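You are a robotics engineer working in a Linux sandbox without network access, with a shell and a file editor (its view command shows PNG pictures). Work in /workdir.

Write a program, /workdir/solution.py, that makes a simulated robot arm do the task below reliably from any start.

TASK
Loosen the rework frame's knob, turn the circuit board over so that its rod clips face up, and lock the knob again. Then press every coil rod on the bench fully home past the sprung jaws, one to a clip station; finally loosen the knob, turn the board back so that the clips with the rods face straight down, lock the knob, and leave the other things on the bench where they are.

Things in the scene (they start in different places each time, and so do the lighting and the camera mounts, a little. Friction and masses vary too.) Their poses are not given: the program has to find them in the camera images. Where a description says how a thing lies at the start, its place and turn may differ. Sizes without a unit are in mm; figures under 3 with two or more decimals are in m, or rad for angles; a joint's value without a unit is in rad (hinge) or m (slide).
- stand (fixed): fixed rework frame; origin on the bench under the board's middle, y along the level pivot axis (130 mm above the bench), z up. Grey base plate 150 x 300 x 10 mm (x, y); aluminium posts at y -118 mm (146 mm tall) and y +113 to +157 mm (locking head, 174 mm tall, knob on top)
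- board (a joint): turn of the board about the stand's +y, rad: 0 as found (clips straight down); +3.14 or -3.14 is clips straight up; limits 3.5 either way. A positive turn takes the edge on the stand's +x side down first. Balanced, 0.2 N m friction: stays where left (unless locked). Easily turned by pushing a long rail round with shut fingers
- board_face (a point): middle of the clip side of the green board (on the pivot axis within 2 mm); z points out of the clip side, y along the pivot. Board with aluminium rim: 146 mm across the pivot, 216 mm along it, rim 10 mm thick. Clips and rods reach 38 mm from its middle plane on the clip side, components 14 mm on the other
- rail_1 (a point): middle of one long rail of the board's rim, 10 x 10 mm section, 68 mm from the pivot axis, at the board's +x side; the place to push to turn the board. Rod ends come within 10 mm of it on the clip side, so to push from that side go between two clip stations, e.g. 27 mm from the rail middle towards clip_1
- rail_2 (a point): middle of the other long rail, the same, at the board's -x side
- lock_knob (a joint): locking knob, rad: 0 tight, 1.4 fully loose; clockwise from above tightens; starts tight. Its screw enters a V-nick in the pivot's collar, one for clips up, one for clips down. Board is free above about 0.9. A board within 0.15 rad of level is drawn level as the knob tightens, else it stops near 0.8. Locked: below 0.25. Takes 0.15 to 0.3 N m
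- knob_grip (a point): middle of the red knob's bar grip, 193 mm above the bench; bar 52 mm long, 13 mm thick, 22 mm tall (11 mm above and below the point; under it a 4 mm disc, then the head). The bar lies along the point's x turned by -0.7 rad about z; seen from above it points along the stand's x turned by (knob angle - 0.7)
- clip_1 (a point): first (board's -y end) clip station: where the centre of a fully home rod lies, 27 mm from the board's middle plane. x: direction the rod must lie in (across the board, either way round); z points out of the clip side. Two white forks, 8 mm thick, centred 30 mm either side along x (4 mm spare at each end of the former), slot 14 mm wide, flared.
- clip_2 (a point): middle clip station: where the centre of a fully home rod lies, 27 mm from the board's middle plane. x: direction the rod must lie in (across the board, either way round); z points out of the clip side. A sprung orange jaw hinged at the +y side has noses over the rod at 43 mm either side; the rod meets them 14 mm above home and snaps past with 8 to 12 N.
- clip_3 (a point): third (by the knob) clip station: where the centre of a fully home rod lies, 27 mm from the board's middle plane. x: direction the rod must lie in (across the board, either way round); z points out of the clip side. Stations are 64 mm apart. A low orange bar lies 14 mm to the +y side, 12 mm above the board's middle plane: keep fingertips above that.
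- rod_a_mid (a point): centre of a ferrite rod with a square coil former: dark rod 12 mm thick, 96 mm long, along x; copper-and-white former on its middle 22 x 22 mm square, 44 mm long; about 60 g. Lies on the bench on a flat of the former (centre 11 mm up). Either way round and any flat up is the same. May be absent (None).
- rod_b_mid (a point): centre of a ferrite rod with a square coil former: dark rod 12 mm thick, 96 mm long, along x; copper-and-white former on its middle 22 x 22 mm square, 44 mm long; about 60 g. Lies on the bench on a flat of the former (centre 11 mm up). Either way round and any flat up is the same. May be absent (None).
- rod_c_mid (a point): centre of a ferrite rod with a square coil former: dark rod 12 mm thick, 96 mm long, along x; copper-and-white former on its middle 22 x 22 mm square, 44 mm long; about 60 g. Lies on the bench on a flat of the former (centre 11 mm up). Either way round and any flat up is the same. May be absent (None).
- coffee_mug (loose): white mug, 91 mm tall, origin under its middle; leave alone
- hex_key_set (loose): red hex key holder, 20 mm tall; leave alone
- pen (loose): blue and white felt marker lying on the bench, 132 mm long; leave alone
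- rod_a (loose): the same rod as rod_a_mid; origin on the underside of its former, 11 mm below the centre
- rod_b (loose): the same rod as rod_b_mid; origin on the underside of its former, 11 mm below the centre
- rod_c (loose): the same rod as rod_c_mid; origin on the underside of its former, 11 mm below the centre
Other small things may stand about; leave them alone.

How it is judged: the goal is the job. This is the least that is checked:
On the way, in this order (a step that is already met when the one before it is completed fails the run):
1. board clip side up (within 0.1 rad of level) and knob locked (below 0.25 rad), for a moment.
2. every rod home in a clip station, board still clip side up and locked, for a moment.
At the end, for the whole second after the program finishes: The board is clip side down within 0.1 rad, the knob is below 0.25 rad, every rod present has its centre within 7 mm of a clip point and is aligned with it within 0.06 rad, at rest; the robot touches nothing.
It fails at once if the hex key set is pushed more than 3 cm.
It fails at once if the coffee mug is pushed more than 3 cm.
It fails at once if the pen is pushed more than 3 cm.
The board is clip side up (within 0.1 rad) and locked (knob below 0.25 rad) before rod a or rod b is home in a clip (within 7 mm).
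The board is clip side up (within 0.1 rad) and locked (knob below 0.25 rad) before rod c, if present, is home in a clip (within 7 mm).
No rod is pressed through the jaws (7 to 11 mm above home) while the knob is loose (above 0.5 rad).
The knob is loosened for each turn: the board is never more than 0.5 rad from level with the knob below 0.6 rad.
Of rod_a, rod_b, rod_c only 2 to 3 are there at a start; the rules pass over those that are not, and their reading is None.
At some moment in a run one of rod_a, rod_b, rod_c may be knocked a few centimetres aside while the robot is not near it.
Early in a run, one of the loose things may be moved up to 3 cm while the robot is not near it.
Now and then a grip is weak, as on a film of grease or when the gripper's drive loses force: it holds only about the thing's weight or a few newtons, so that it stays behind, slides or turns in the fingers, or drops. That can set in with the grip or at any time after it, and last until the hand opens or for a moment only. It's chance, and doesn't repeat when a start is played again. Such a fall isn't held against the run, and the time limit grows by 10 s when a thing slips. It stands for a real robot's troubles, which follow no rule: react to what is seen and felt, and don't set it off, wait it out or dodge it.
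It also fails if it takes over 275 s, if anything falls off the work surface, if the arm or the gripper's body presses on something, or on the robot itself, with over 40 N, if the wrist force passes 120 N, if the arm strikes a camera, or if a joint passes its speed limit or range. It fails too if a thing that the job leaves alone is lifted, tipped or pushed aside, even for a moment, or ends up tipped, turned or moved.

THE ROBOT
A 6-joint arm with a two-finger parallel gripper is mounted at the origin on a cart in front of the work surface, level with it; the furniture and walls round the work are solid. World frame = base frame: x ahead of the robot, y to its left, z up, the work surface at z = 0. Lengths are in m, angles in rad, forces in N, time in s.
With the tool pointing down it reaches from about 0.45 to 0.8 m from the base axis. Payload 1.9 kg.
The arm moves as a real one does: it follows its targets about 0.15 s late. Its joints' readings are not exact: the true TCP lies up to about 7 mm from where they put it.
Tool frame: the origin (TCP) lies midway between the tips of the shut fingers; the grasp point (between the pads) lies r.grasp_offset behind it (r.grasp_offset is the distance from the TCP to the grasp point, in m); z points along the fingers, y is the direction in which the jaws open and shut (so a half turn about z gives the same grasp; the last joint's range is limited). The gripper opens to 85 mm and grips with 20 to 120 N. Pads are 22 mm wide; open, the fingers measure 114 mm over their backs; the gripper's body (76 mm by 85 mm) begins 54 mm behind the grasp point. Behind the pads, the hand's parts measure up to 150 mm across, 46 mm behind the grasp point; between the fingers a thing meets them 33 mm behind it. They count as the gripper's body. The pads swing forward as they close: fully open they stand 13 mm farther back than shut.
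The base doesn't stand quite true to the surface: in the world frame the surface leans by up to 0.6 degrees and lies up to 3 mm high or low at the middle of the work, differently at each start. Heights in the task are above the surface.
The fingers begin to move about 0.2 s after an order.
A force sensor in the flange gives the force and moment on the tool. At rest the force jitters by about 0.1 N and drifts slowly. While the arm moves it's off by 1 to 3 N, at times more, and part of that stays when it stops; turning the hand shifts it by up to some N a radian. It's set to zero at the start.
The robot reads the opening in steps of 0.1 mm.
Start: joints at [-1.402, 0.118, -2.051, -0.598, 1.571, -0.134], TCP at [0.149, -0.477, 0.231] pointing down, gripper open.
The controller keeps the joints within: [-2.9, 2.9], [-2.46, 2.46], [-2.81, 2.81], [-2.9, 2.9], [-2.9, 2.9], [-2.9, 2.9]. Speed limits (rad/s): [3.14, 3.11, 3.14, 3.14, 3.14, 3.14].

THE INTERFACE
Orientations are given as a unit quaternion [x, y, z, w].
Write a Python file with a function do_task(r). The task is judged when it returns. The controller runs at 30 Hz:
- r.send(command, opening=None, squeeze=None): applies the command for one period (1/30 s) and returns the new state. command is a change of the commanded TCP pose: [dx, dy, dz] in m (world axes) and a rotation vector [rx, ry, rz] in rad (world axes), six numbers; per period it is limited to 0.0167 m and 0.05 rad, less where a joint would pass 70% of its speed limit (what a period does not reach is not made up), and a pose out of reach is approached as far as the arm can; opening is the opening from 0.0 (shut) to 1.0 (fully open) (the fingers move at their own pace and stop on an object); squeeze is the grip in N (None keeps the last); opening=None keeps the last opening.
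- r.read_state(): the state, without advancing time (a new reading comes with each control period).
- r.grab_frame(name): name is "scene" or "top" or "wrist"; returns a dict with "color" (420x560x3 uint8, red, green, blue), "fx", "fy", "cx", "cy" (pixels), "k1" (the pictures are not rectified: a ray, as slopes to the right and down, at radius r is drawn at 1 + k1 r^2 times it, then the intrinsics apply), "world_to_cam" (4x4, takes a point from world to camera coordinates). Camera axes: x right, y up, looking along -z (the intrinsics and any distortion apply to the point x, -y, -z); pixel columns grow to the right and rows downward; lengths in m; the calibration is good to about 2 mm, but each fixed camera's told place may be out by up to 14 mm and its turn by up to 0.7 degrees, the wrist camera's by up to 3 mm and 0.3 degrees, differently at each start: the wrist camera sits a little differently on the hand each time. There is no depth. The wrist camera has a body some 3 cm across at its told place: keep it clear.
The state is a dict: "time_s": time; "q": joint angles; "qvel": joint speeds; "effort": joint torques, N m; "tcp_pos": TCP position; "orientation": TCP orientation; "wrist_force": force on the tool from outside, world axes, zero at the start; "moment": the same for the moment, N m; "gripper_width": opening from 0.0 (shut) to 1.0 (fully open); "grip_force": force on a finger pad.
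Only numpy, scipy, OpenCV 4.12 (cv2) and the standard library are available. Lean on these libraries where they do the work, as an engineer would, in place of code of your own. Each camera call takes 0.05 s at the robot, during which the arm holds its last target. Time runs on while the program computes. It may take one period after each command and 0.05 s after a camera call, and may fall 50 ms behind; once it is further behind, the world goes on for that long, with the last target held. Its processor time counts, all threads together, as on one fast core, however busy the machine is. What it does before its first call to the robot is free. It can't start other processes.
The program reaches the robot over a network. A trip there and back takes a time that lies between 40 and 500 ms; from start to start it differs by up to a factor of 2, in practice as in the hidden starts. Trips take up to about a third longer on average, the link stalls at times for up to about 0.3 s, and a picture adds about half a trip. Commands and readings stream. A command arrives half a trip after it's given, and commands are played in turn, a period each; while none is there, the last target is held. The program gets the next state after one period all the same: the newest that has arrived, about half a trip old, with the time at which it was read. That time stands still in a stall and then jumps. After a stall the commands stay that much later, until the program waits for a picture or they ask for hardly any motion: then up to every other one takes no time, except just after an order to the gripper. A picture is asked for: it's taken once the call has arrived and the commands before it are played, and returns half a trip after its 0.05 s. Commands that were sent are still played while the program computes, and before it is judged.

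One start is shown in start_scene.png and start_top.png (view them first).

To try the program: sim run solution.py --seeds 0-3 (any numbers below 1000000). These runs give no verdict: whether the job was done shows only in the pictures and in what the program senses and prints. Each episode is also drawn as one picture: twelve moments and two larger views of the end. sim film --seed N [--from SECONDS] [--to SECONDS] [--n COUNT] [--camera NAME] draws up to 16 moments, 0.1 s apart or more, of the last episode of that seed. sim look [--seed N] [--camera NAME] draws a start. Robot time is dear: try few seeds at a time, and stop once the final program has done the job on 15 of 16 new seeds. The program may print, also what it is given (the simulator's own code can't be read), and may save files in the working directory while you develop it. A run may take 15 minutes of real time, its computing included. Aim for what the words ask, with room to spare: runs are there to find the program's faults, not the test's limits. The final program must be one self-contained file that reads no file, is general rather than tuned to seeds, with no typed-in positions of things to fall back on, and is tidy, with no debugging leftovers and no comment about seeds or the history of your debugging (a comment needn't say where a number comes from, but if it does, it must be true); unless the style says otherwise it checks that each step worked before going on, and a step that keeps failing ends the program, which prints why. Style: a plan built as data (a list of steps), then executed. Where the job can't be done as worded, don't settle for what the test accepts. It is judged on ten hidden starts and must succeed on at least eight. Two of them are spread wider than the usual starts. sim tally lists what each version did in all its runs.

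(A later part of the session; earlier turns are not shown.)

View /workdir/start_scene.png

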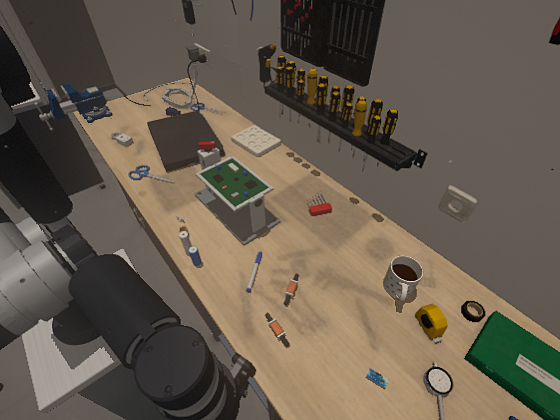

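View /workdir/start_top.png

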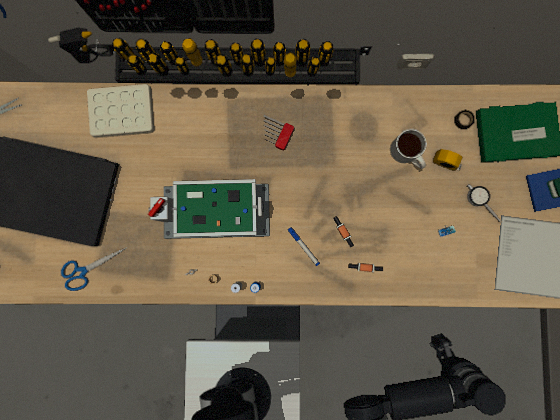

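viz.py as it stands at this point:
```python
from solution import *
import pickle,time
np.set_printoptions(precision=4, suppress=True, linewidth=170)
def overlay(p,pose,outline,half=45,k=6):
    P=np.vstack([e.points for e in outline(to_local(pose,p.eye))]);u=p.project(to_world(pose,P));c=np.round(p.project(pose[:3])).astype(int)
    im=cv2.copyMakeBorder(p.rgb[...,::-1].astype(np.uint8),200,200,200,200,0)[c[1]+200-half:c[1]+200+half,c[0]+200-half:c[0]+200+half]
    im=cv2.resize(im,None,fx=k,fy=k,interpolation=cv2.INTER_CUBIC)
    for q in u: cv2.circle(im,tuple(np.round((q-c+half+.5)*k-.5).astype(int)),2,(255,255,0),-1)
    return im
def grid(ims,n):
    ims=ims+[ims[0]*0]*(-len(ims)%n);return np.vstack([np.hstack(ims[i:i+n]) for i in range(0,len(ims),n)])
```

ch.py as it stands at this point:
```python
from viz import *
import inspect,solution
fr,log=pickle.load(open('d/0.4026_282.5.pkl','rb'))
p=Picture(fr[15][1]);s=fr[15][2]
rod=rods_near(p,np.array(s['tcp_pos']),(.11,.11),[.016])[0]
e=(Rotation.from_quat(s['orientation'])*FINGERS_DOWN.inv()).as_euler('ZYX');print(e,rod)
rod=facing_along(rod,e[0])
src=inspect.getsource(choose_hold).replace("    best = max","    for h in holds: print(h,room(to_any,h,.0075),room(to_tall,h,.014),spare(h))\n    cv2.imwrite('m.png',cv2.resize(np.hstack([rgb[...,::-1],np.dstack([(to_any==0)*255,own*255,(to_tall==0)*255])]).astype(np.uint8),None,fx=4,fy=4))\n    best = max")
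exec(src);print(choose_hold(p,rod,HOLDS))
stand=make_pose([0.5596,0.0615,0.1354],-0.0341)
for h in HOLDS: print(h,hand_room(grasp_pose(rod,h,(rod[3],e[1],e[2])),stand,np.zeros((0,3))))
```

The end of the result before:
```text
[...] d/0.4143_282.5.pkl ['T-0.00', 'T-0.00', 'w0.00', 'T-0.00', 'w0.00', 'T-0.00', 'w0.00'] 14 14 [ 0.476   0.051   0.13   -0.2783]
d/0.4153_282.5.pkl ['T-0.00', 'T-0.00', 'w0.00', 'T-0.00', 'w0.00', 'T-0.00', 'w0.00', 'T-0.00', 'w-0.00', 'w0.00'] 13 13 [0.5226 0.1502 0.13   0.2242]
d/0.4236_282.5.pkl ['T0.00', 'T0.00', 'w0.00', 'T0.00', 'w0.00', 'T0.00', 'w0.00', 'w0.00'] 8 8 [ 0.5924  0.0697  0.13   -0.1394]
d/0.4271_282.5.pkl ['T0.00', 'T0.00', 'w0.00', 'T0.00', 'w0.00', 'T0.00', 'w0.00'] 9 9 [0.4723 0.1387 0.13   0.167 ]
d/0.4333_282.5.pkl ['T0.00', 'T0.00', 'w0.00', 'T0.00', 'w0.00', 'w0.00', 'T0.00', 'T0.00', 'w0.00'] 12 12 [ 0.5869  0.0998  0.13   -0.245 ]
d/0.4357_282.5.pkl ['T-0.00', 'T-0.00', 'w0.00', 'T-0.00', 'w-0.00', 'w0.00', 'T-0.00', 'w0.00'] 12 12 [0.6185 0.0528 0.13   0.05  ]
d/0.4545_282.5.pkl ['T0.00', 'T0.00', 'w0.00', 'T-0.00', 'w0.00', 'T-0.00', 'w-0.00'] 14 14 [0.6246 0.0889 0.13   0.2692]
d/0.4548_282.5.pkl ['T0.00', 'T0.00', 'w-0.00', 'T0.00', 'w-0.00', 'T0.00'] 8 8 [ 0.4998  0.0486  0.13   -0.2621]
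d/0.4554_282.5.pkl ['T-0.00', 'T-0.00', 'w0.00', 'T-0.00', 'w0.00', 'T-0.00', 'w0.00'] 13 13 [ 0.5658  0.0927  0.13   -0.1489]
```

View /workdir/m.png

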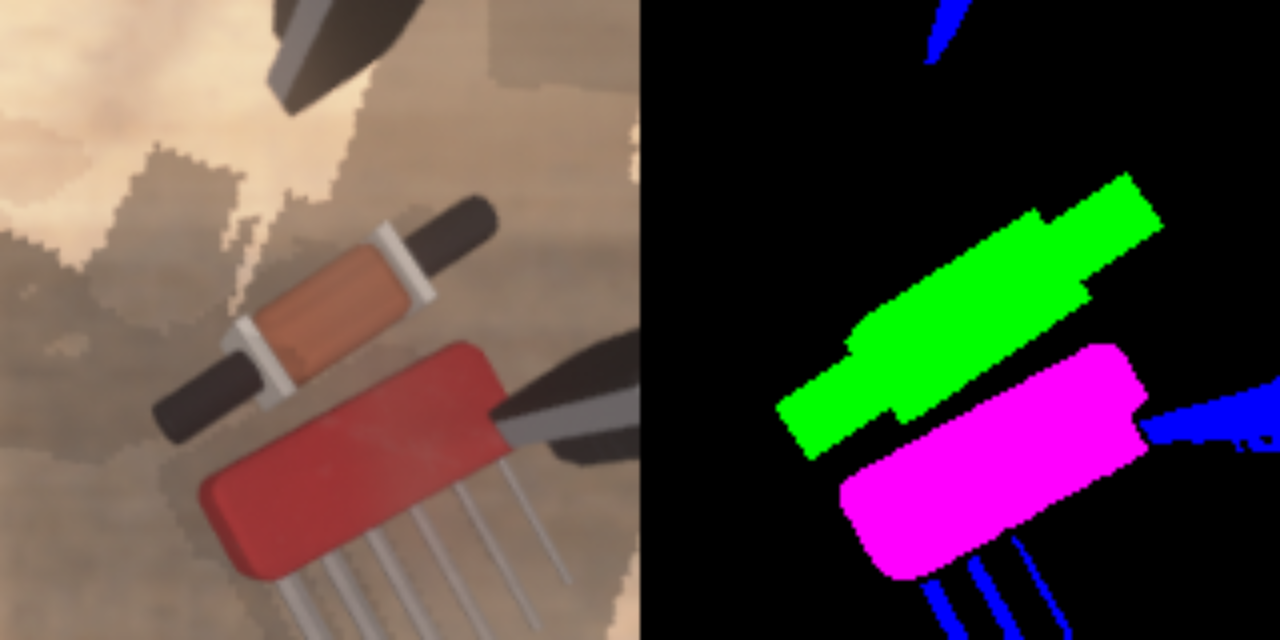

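```bash
cd /workdir && cat solution.py wrap.py > dev.py && sim run dev.py --seeds 106 | cut -c1-200; sed -n 1095,1130p solution.py
```

```text
seed 106: ran (114.33 s, 0.62 s of it while the program computed)
  peaks (forces smoothed over 0.04 s; joint_speed as a share of its limit): {'wrist_N': 22.33, 'joint_speed': 0.69}
  printed:
          0.0 rods_on_bench [array([ 0.4841, -0.1635]), array([ 0.3812, -0.3098]), array([ 0.6186, -0.1955])]
      5.7 s  survey the bench: done
          7.2 see_knob 0.198
          12.5 see_knob 1.321
     12.5 s  loosen the knob: done
          23.5 see_board (-0.047, 'clips up', array([ 0.5596,  0.0615,  0.1354, -0.0342]), array([-0.0005,  0.0001,  0.    ]))
     23.5 s  turn the board clips up: done
          24.9 see_knob 1.318
          30.2 see_knob 0.045
     30.2 s  lock the knob: done
          30.2 rods_on_bench [array([ 0.4872, -0.1599]), array([ 0.6218, -0.1918]), array([ 0.3843, -0.3061])]
          34.2 choose_hold Hold(along=0.0, opening=0.038, depth=0.0055)
          37.0 pick_up ((array([ 0.0001,  0.    ,  0.0061, -0.    , -0.0005,  0.    ]), True), array([ 0.4872, -0.1599,  0.011 ,  0.7771,  0.    ,  0.    ]), 0.0205)
          40.5 measure_held_rod [-0.0008 -0.0004  0.0045 -0.0019  0.0153 -0.    ]
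          44.2 press (-0.0031, np.True_, array([-0.0017,  0.064 ,  0.0239]), np.float64(-0.015280476301049006))
          45.9 offset_from_home [ 0.0013  0.0004 -0.0002]
     45.9 s  fit the first rod: done
          45.9 rods_on_bench [array([ 0.6693, -0.1787]), array([ 0.3843, -0.3061])]
          49.7 choose_hold Hold(along=-0.05, opening=0.021, depth=0.006)
          53.3 pick_up ((array([ 0.0501,  0.    ,  0.0069, -0.    , -0.0003,  0.    ]), False), array([ 0.6693, -0.1787,  0.011 ,  2.171 ,  0.    ,  0.    ]), 0.0082)
          58.9 lay_down None
          62.6 choose_hold Hold(along=0.0, opening=0.038, depth=0.0055)
          65.3 pick_up ((array([ 0.0001, -0.    ,  0.006 ,  0.    , -0.0001, -0.    ]), True), array([ 0.552 , -0.196 ,  0.0164, -0.9854,  0.    ,  0.    ]), 0.0205)
          67.9 measure_held_rod [-0.0003 -0.0006  0.0056 -0.0031 -0.0001  0.    ]
          70.9 press (-0.0022, True, array([-0.0013,  0.0003,  0.0213]), np.float64(7.84302756906552e-05))
          72.6 offset_from_home [ 0.0023  0.0005 -0.0002]
     72.6 s  fit the second rod: done
          72.6 rods_on_bench [array([ 0.3844, -0.3061])]
          76.8 choose_hold Hold(along=0.0, opening=0.038, depth=0.0055)
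          79.4 pick_up ((array([ 0.0002, -0.    ,  0.006 ,  0.    , -0.0003, -0.    ]), True), array([ 0.3844, -0.3061,  0.011 ,  0.9349,  0.    ,  0.    ]), 0.0205)
          82.2 measure_held_rod [ 0.0002 -0.0006  0.0053 -0.0013 -0.0003 -0.    ]
          85.1 press (-0.0011, True, array([-0.0014, -0.0641,  0.0207]), np.float64(0.0002793147772850446))
          86.7 offset_from_home [ 0.0016  0.0002 -0.0009]
     86.7 s  fit the third rod, if there is one: done
          88.6 see_knob 0.045
          94.0 see_knob 1.318
     94.0 s  loosen the knob again: done
          106.3 see_board (0.038, 'clips down', array([ 0.5596,  0.0615,  0.1354, -0.0342]), array([-0.0005,  0.0001,  0.    ]))
    106.3 s  turn the board clips down: done
          107.7 see_knob 1.316
          112.9 see_knob 0.036
    112.9 s  lock the knob again: done
    Finished with 3 rods fitted.
    force peaks [(44, 24), (90, 24)]
    KEY 0.4026_282.5 wall 552 frames 30 in 48
seed 106 drawn, picture: /workdir/pics/film_34_106.png
1 run

def run_step(job, step):
    for attempt in range(1, step.tries + 1):
        try:
            step.action(job, *step.arguments)
        except StepFailed as reason:
            print(f"{job.arm.time:5.1f} s  {step.name}: try {attempt} failed: {reason}")
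        else:
            print(f"{job.arm.time:5.1f} s  {step.name}: done")
            return True
    return False


def do_task(r):
    job = Job(r)
    for step in PLAN:
        if not run_step(job, step):
            print(f"Stopped: could not {step.name} in {step.tries} tries.")
            return
    print(f"Finished with {len(job.filled)} rods fitted.")
```

```bash
cd /workdir && cp solution.py v2.py && sim run solution.py --seeds 200-215 > final.log 2>&1; grep -v ": done" final.log | cut -c1-220
```

```text
seed 200: ran (99.57 s, 0.31 s of it while the program computed)
  peaks (forces smoothed over 0.04 s; joint_speed as a share of its limit): {'wrist_N': 20.97, 'joint_speed': 0.62}
  printed:
    Finished with 3 rods fitted.
seed 201: ran (83.2 s, 0.24 s of it while the program computed)
  peaks (forces smoothed over 0.04 s; joint_speed as a share of its limit): {'wrist_N': 31.6, 'joint_speed': 0.69}
  printed:
    Finished with 2 rods fitted.
seed 202: ran (102.87 s, 0.47 s of it while the program computed)
  peaks (forces smoothed over 0.04 s; joint_speed as a share of its limit): {'wrist_N': 34.38, 'joint_speed': 0.7}
  printed:
    Finished with 3 rods fitted.
seed 203: ran (100.51 s, 0.42 s of it while the program computed)
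  peaks (forces smoothed over 0.04 s; joint_speed as a share of its limit): {'wrist_N': 34.95, 'joint_speed': 0.67}
  printed:
    Finished with 3 rods fitted.
seed 204: ran (86.43 s, 0.23 s of it while the program computed)
  peaks (forces smoothed over 0.04 s; joint_speed as a share of its limit): {'wrist_N': 32.55, 'joint_speed': 0.64}
  printed:
    Finished with 2 rods fitted.
seed 205: ran (98.56 s, 0.22 s of it while the program computed)
  peaks (forces smoothed over 0.04 s; joint_speed as a share of its limit): {'wrist_N': 32.19, 'joint_speed': 0.64}
  printed:
    Finished with 3 rods fitted.
seed 206: ran (82.96 s, 0.12 s of it while the program computed)
  peaks (forces smoothed over 0.04 s; joint_speed as a share of its limit): {'wrist_N': 32.15, 'joint_speed': 0.67}
  printed:
    Finished with 2 rods fitted.
seed 207: ran (101.76 s, 0.22 s of it while the program computed)
  peaks (forces smoothed over 0.04 s; joint_speed as a share of its limit): {'wrist_N': 21.61, 'joint_speed': 0.7}
  printed:
    Finished with 3 rods fitted.
seed 208: ran (99.96 s, 0.37 s of it while the program computed)
  peaks (forces smoothed over 0.04 s; joint_speed as a share of its limit): {'wrist_N': 26.3, 'joint_speed': 0.67}
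  printed:
    Finished with 3 rods fitted.
seed 209: ran (83.54 s, 0.13 s of it while the program computed)
  peaks (forces smoothed over 0.04 s; joint_speed as a share of its limit): {'wrist_N': 33.41, 'joint_speed': 0.61}
  printed:
    Finished with 2 rods fitted.
seed 210: ran (87.94 s, 0.06 s of it while the program computed)
  peaks (forces smoothed over 0.04 s; joint_speed as a share of its limit): {'wrist_N': 22.26, 'joint_speed': 0.69}
  printed:
    Finished with 2 rods fitted.
seed 211: ran (84.98 s, 0.07 s of it while the program computed)
  peaks (forces smoothed over 0.04 s; joint_speed as a share of its limit): {'wrist_N': 29.63, 'joint_speed': 0.68}
  printed:
    Finished with 2 rods fitted.
seed 212: ran (100.48 s, 0.41 s of it while the program computed)
  peaks (forces smoothed over 0.04 s; joint_speed as a share of its limit): {'wrist_N': 31.66, 'joint_speed': 0.67}
  printed:
    Finished with 3 rods fitted.
seed 213: ran (98.92 s, 0.33 s of it while the program computed)
  peaks (forces smoothed over 0.04 s; joint_speed as a share of its limit): {'wrist_N': 25.65, 'joint_speed': 0.67}
  printed:
    Finished with 3 rods fitted.
seed 214: ran (83.78 s, 0.23 s of it while the program computed)
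  peaks (forces smoothed over 0.04 s; joint_speed as a share of its limit): {'wrist_N': 33.74, 'joint_speed': 0.67}
  printed:
    Finished with 2 rods fitted.
seed 215: ran (101.07 s, 0.17 s of it while the program computed)
  peaks (forces smoothed over 0.04 s; joint_speed as a share of its limit): {'wrist_N': 37.38, 'joint_speed': 0.67}
  printed:
    Finished with 3 rods fitted.
seed 200 drawn, picture: /workdir/pics/film_50_200.png
seed 201 drawn, picture: /workdir/pics/film_50_201.png
seed 202 drawn, picture: /workdir/pics/film_50_202.png
seed 203 drawn, picture: /workdir/pics/film_50_203.png
seed 204 drawn, picture: /workdir/pics/film_50_204.png
seed 205 drawn, picture: /workdir/pics/film_50_205.png
seed 206 drawn, picture: /workdir/pics/film_50_206.png
seed 207 drawn, picture: /workdir/pics/film_50_207.png
seed 208 drawn, picture: /workdir/pics/film_50_208.png
seed 209 drawn, picture: /workdir/pics/film_50_209.png
seed 210 drawn, picture: /workdir/pics/film_50_210.png
seed 211 drawn, picture: /workdir/pics/film_50_211.png
seed 212 drawn, picture: /workdir/pics/film_50_212.png
seed 213 drawn, picture: /workdir/pics/film_50_213.png
seed 214 drawn, picture: /workdir/pics/film_50_214.png
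seed 215 drawn, picture: /workdir/pics/film_50_215.png
16 run
```

```bash
cd /workdir && sim tally | tail -30; for s in $(seq 200 215); do sim look --seed $s --camera top | tail -1; done; python3 -c "
import cv2;print(cv2.imread('pics/film_50_200.png').shape)"
```

View /workdir/pics/film_50_215.png

```text
versions 1-1: 1 runs
version 2, dev.py: 1 runs, on seeds 3; peak wrist force 41 N, highest fall 0 mm, largest shift of a thing to be left alone 0 mm
version 3, dev.py: 1 runs, on seeds 3; peak wrist force 73 N, highest fall 0 mm, largest shift of a thing to be left alone 23 mm
version 4, dev.py: 3 runs, on seeds 3-5; peak wrist force 44 N, highest fall 0 mm, largest shift of a thing to be left alone 32 mm
version 5, dev.py: 2 runs, on seeds 1,8; peak wrist force 42 N, highest fall 0 mm, largest shift of a thing to be left alone 0 mm
version 6, devA.py: 1 runs, on seeds 12; peak wrist force 33 N, highest fall 28 mm, largest shift of a thing to be left alone 0 mm
version 7, devB.py: 1 runs, on seeds 2; peak wrist force 36 N, highest fall 171 mm, largest shift of a thing to be left alone 0 mm
version 8, dev.py: 3 runs, on seeds 11,13-14; peak wrist force 54 N, highest fall 0 mm, largest shift of a thing to be left alone 0 mm
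version 9, devC.py: 1 runs, on seeds 1; peak wrist force 20 N, highest fall 0 mm, largest shift of a thing to be left alone 0 mm
version 10, solution.py: 16 runs, on seeds 100-115; peak wrist force 63 N, highest fall 0 mm, largest shift of a thing to be left alone 6 mm
version 11, dev.py: 3 runs, on seeds 3,5,106; peak wrist force 64 N, highest fall 0 mm, largest shift of a thing to be left alone 32 mm
version 12, dev.py: 1 runs, on seeds 106; peak wrist force 22 N, highest fall 0 mm, largest shift of a thing to be left alone 5 mm
version 13, solution.py as it stands: 16 runs, on seeds 200-215; peak wrist force 37 N, highest fall 0 mm, largest shift of a thing to be left alone 0 mm
picture: /workdir/pics/look_37.png
picture: /workdir/pics/look_38.png
picture: /workdir/pics/look_39.png
picture: /workdir/pics/look_40.png
picture: /workdir/pics/look_41.png
picture: /workdir/pics/look_42.png
picture: /workdir/pics/look_43.png
picture: /workdir/pics/look_44.png
picture: /workdir/pics/look_45.png
picture: /workdir/pics/look_46.png
picture: /workdir/pics/look_47.png
picture: /workdir/pics/look_48.png
picture: /workdir/pics/look_49.png
picture: /workdir/pics/look_50.png
picture: /workdir/pics/look_51.png
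picture: /workdir/pics/look_52.png
(1125, 1200, 3)
```

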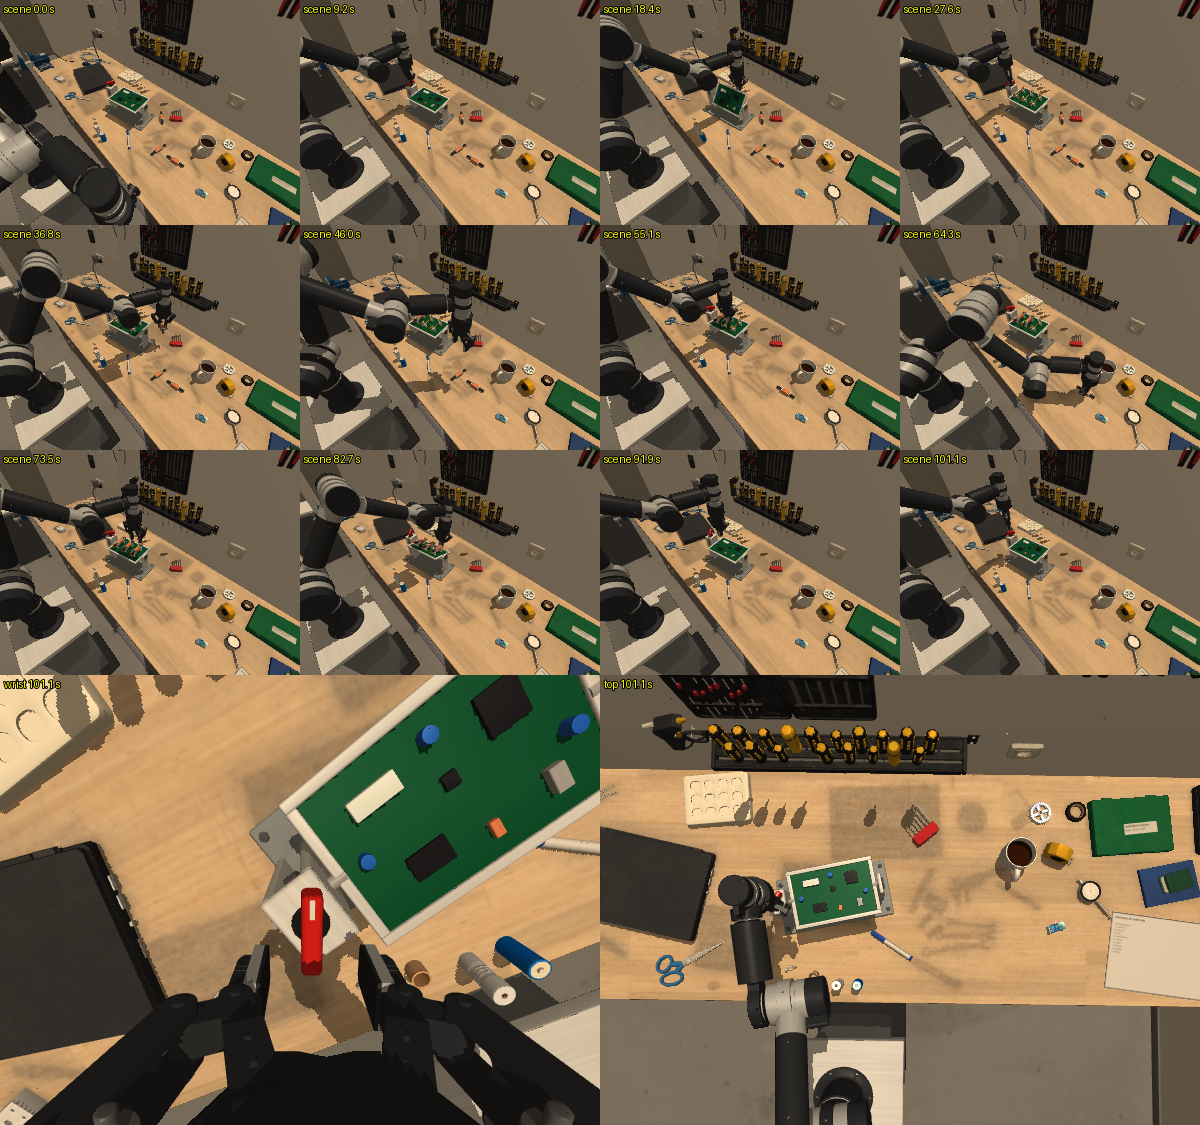

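```bash
cd /workdir && cat > fin.py <<'E'
from viz import *
fr,log=pickle.load(open('d/0.4026_282.5.pkl','rb'))
for n,f,s in fr:
    if n=='top':
        rgb,pts=Picture(f).plan_view(np.array([.69,-.16,.02]),(.07,.08),.001)
        b=max(blobs(is_red(rgb),pts,100),key=len);c,L,W,d=bounding_bar(b);print('%.1f'%s['time_s'],c*1e3,round(L*1e3),round(W*1e3),round(d,3))
for k in (0,1):
    ims=[]
    for s in range(200+8*k,208+8*k):
        a=cv2.resize(cv2.imread(f'pics/look_{s-163}.png'),(600,450))[80:350,100:560];b=cv2.imread(f'pics/film_50_{s}.png')[675:1125,600:1200][80:350,100:560]
        a=a.copy();cv2.putText(a,str(s),(5,25),0,.8,(0,255,255),2);ims+=[a,b]
    cv2.imwrite(f'e{k}.png',grid(ims,4))
E
python3 fin.py; cmp solution.py v2.py; grep -n -i "seed\|debug" solution.py; python3 -m pyflakes solution.py 2>&1 | head
```

View /workdir/e0.png

View /workdir/e1.png

```text
0.1 [ 696.84 -175.62] 77 33 2.214
30.3 [ 696.76 -175.68] 77 33 2.214
46.0 [ 699.0475 -173.9977] 77 34 2.082
72.7 [ 699.205  -174.1045] 77 33 2.082
```

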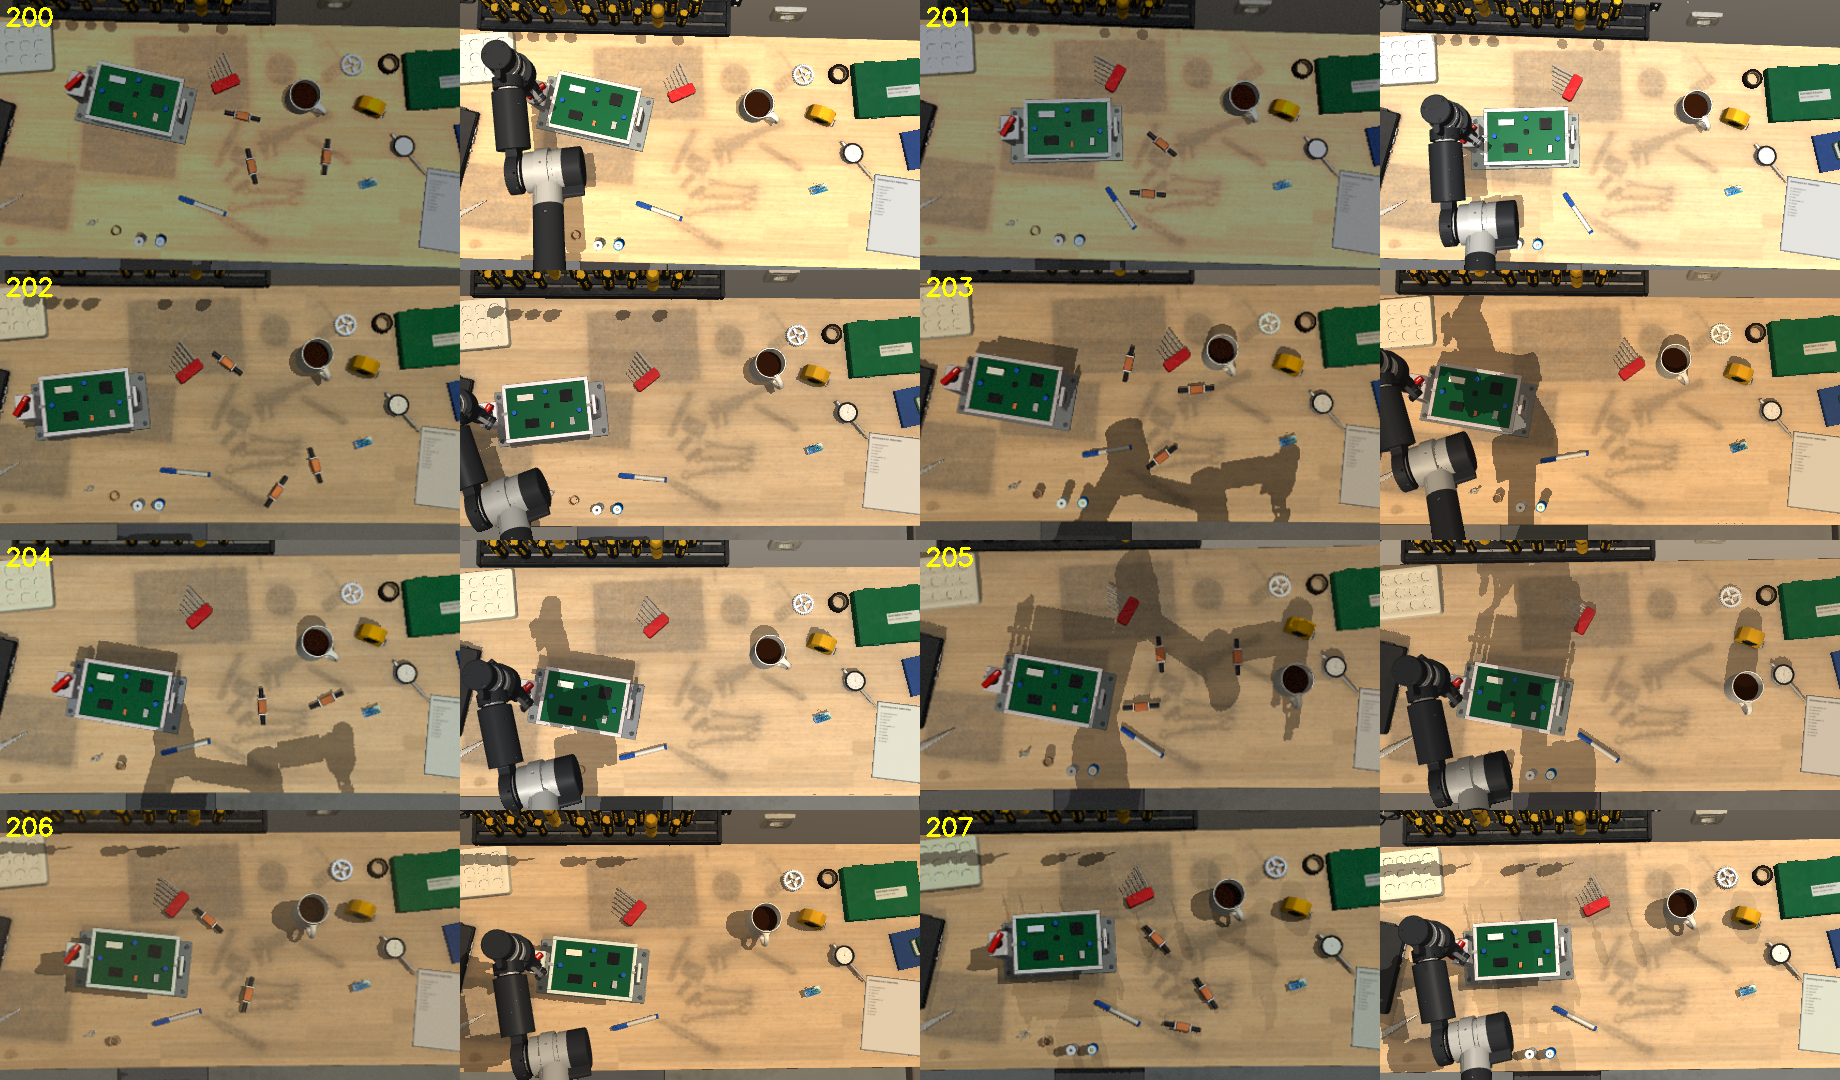

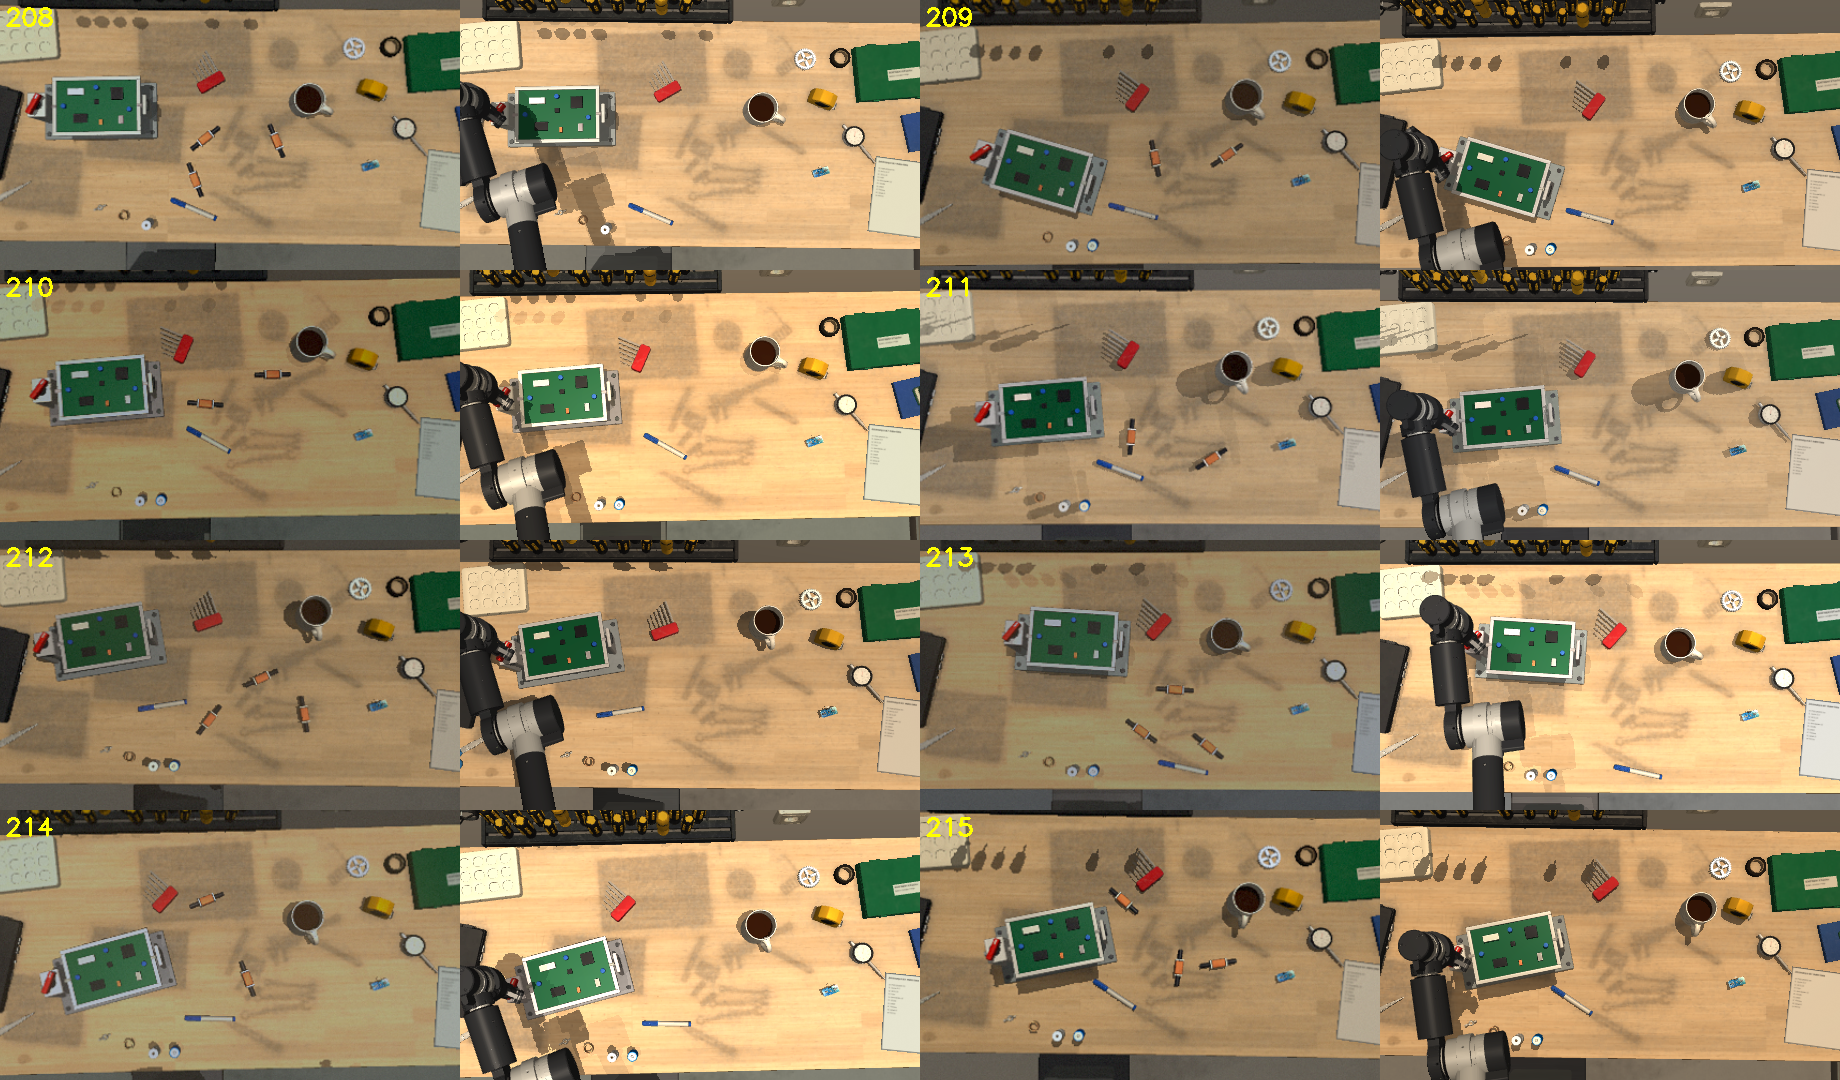

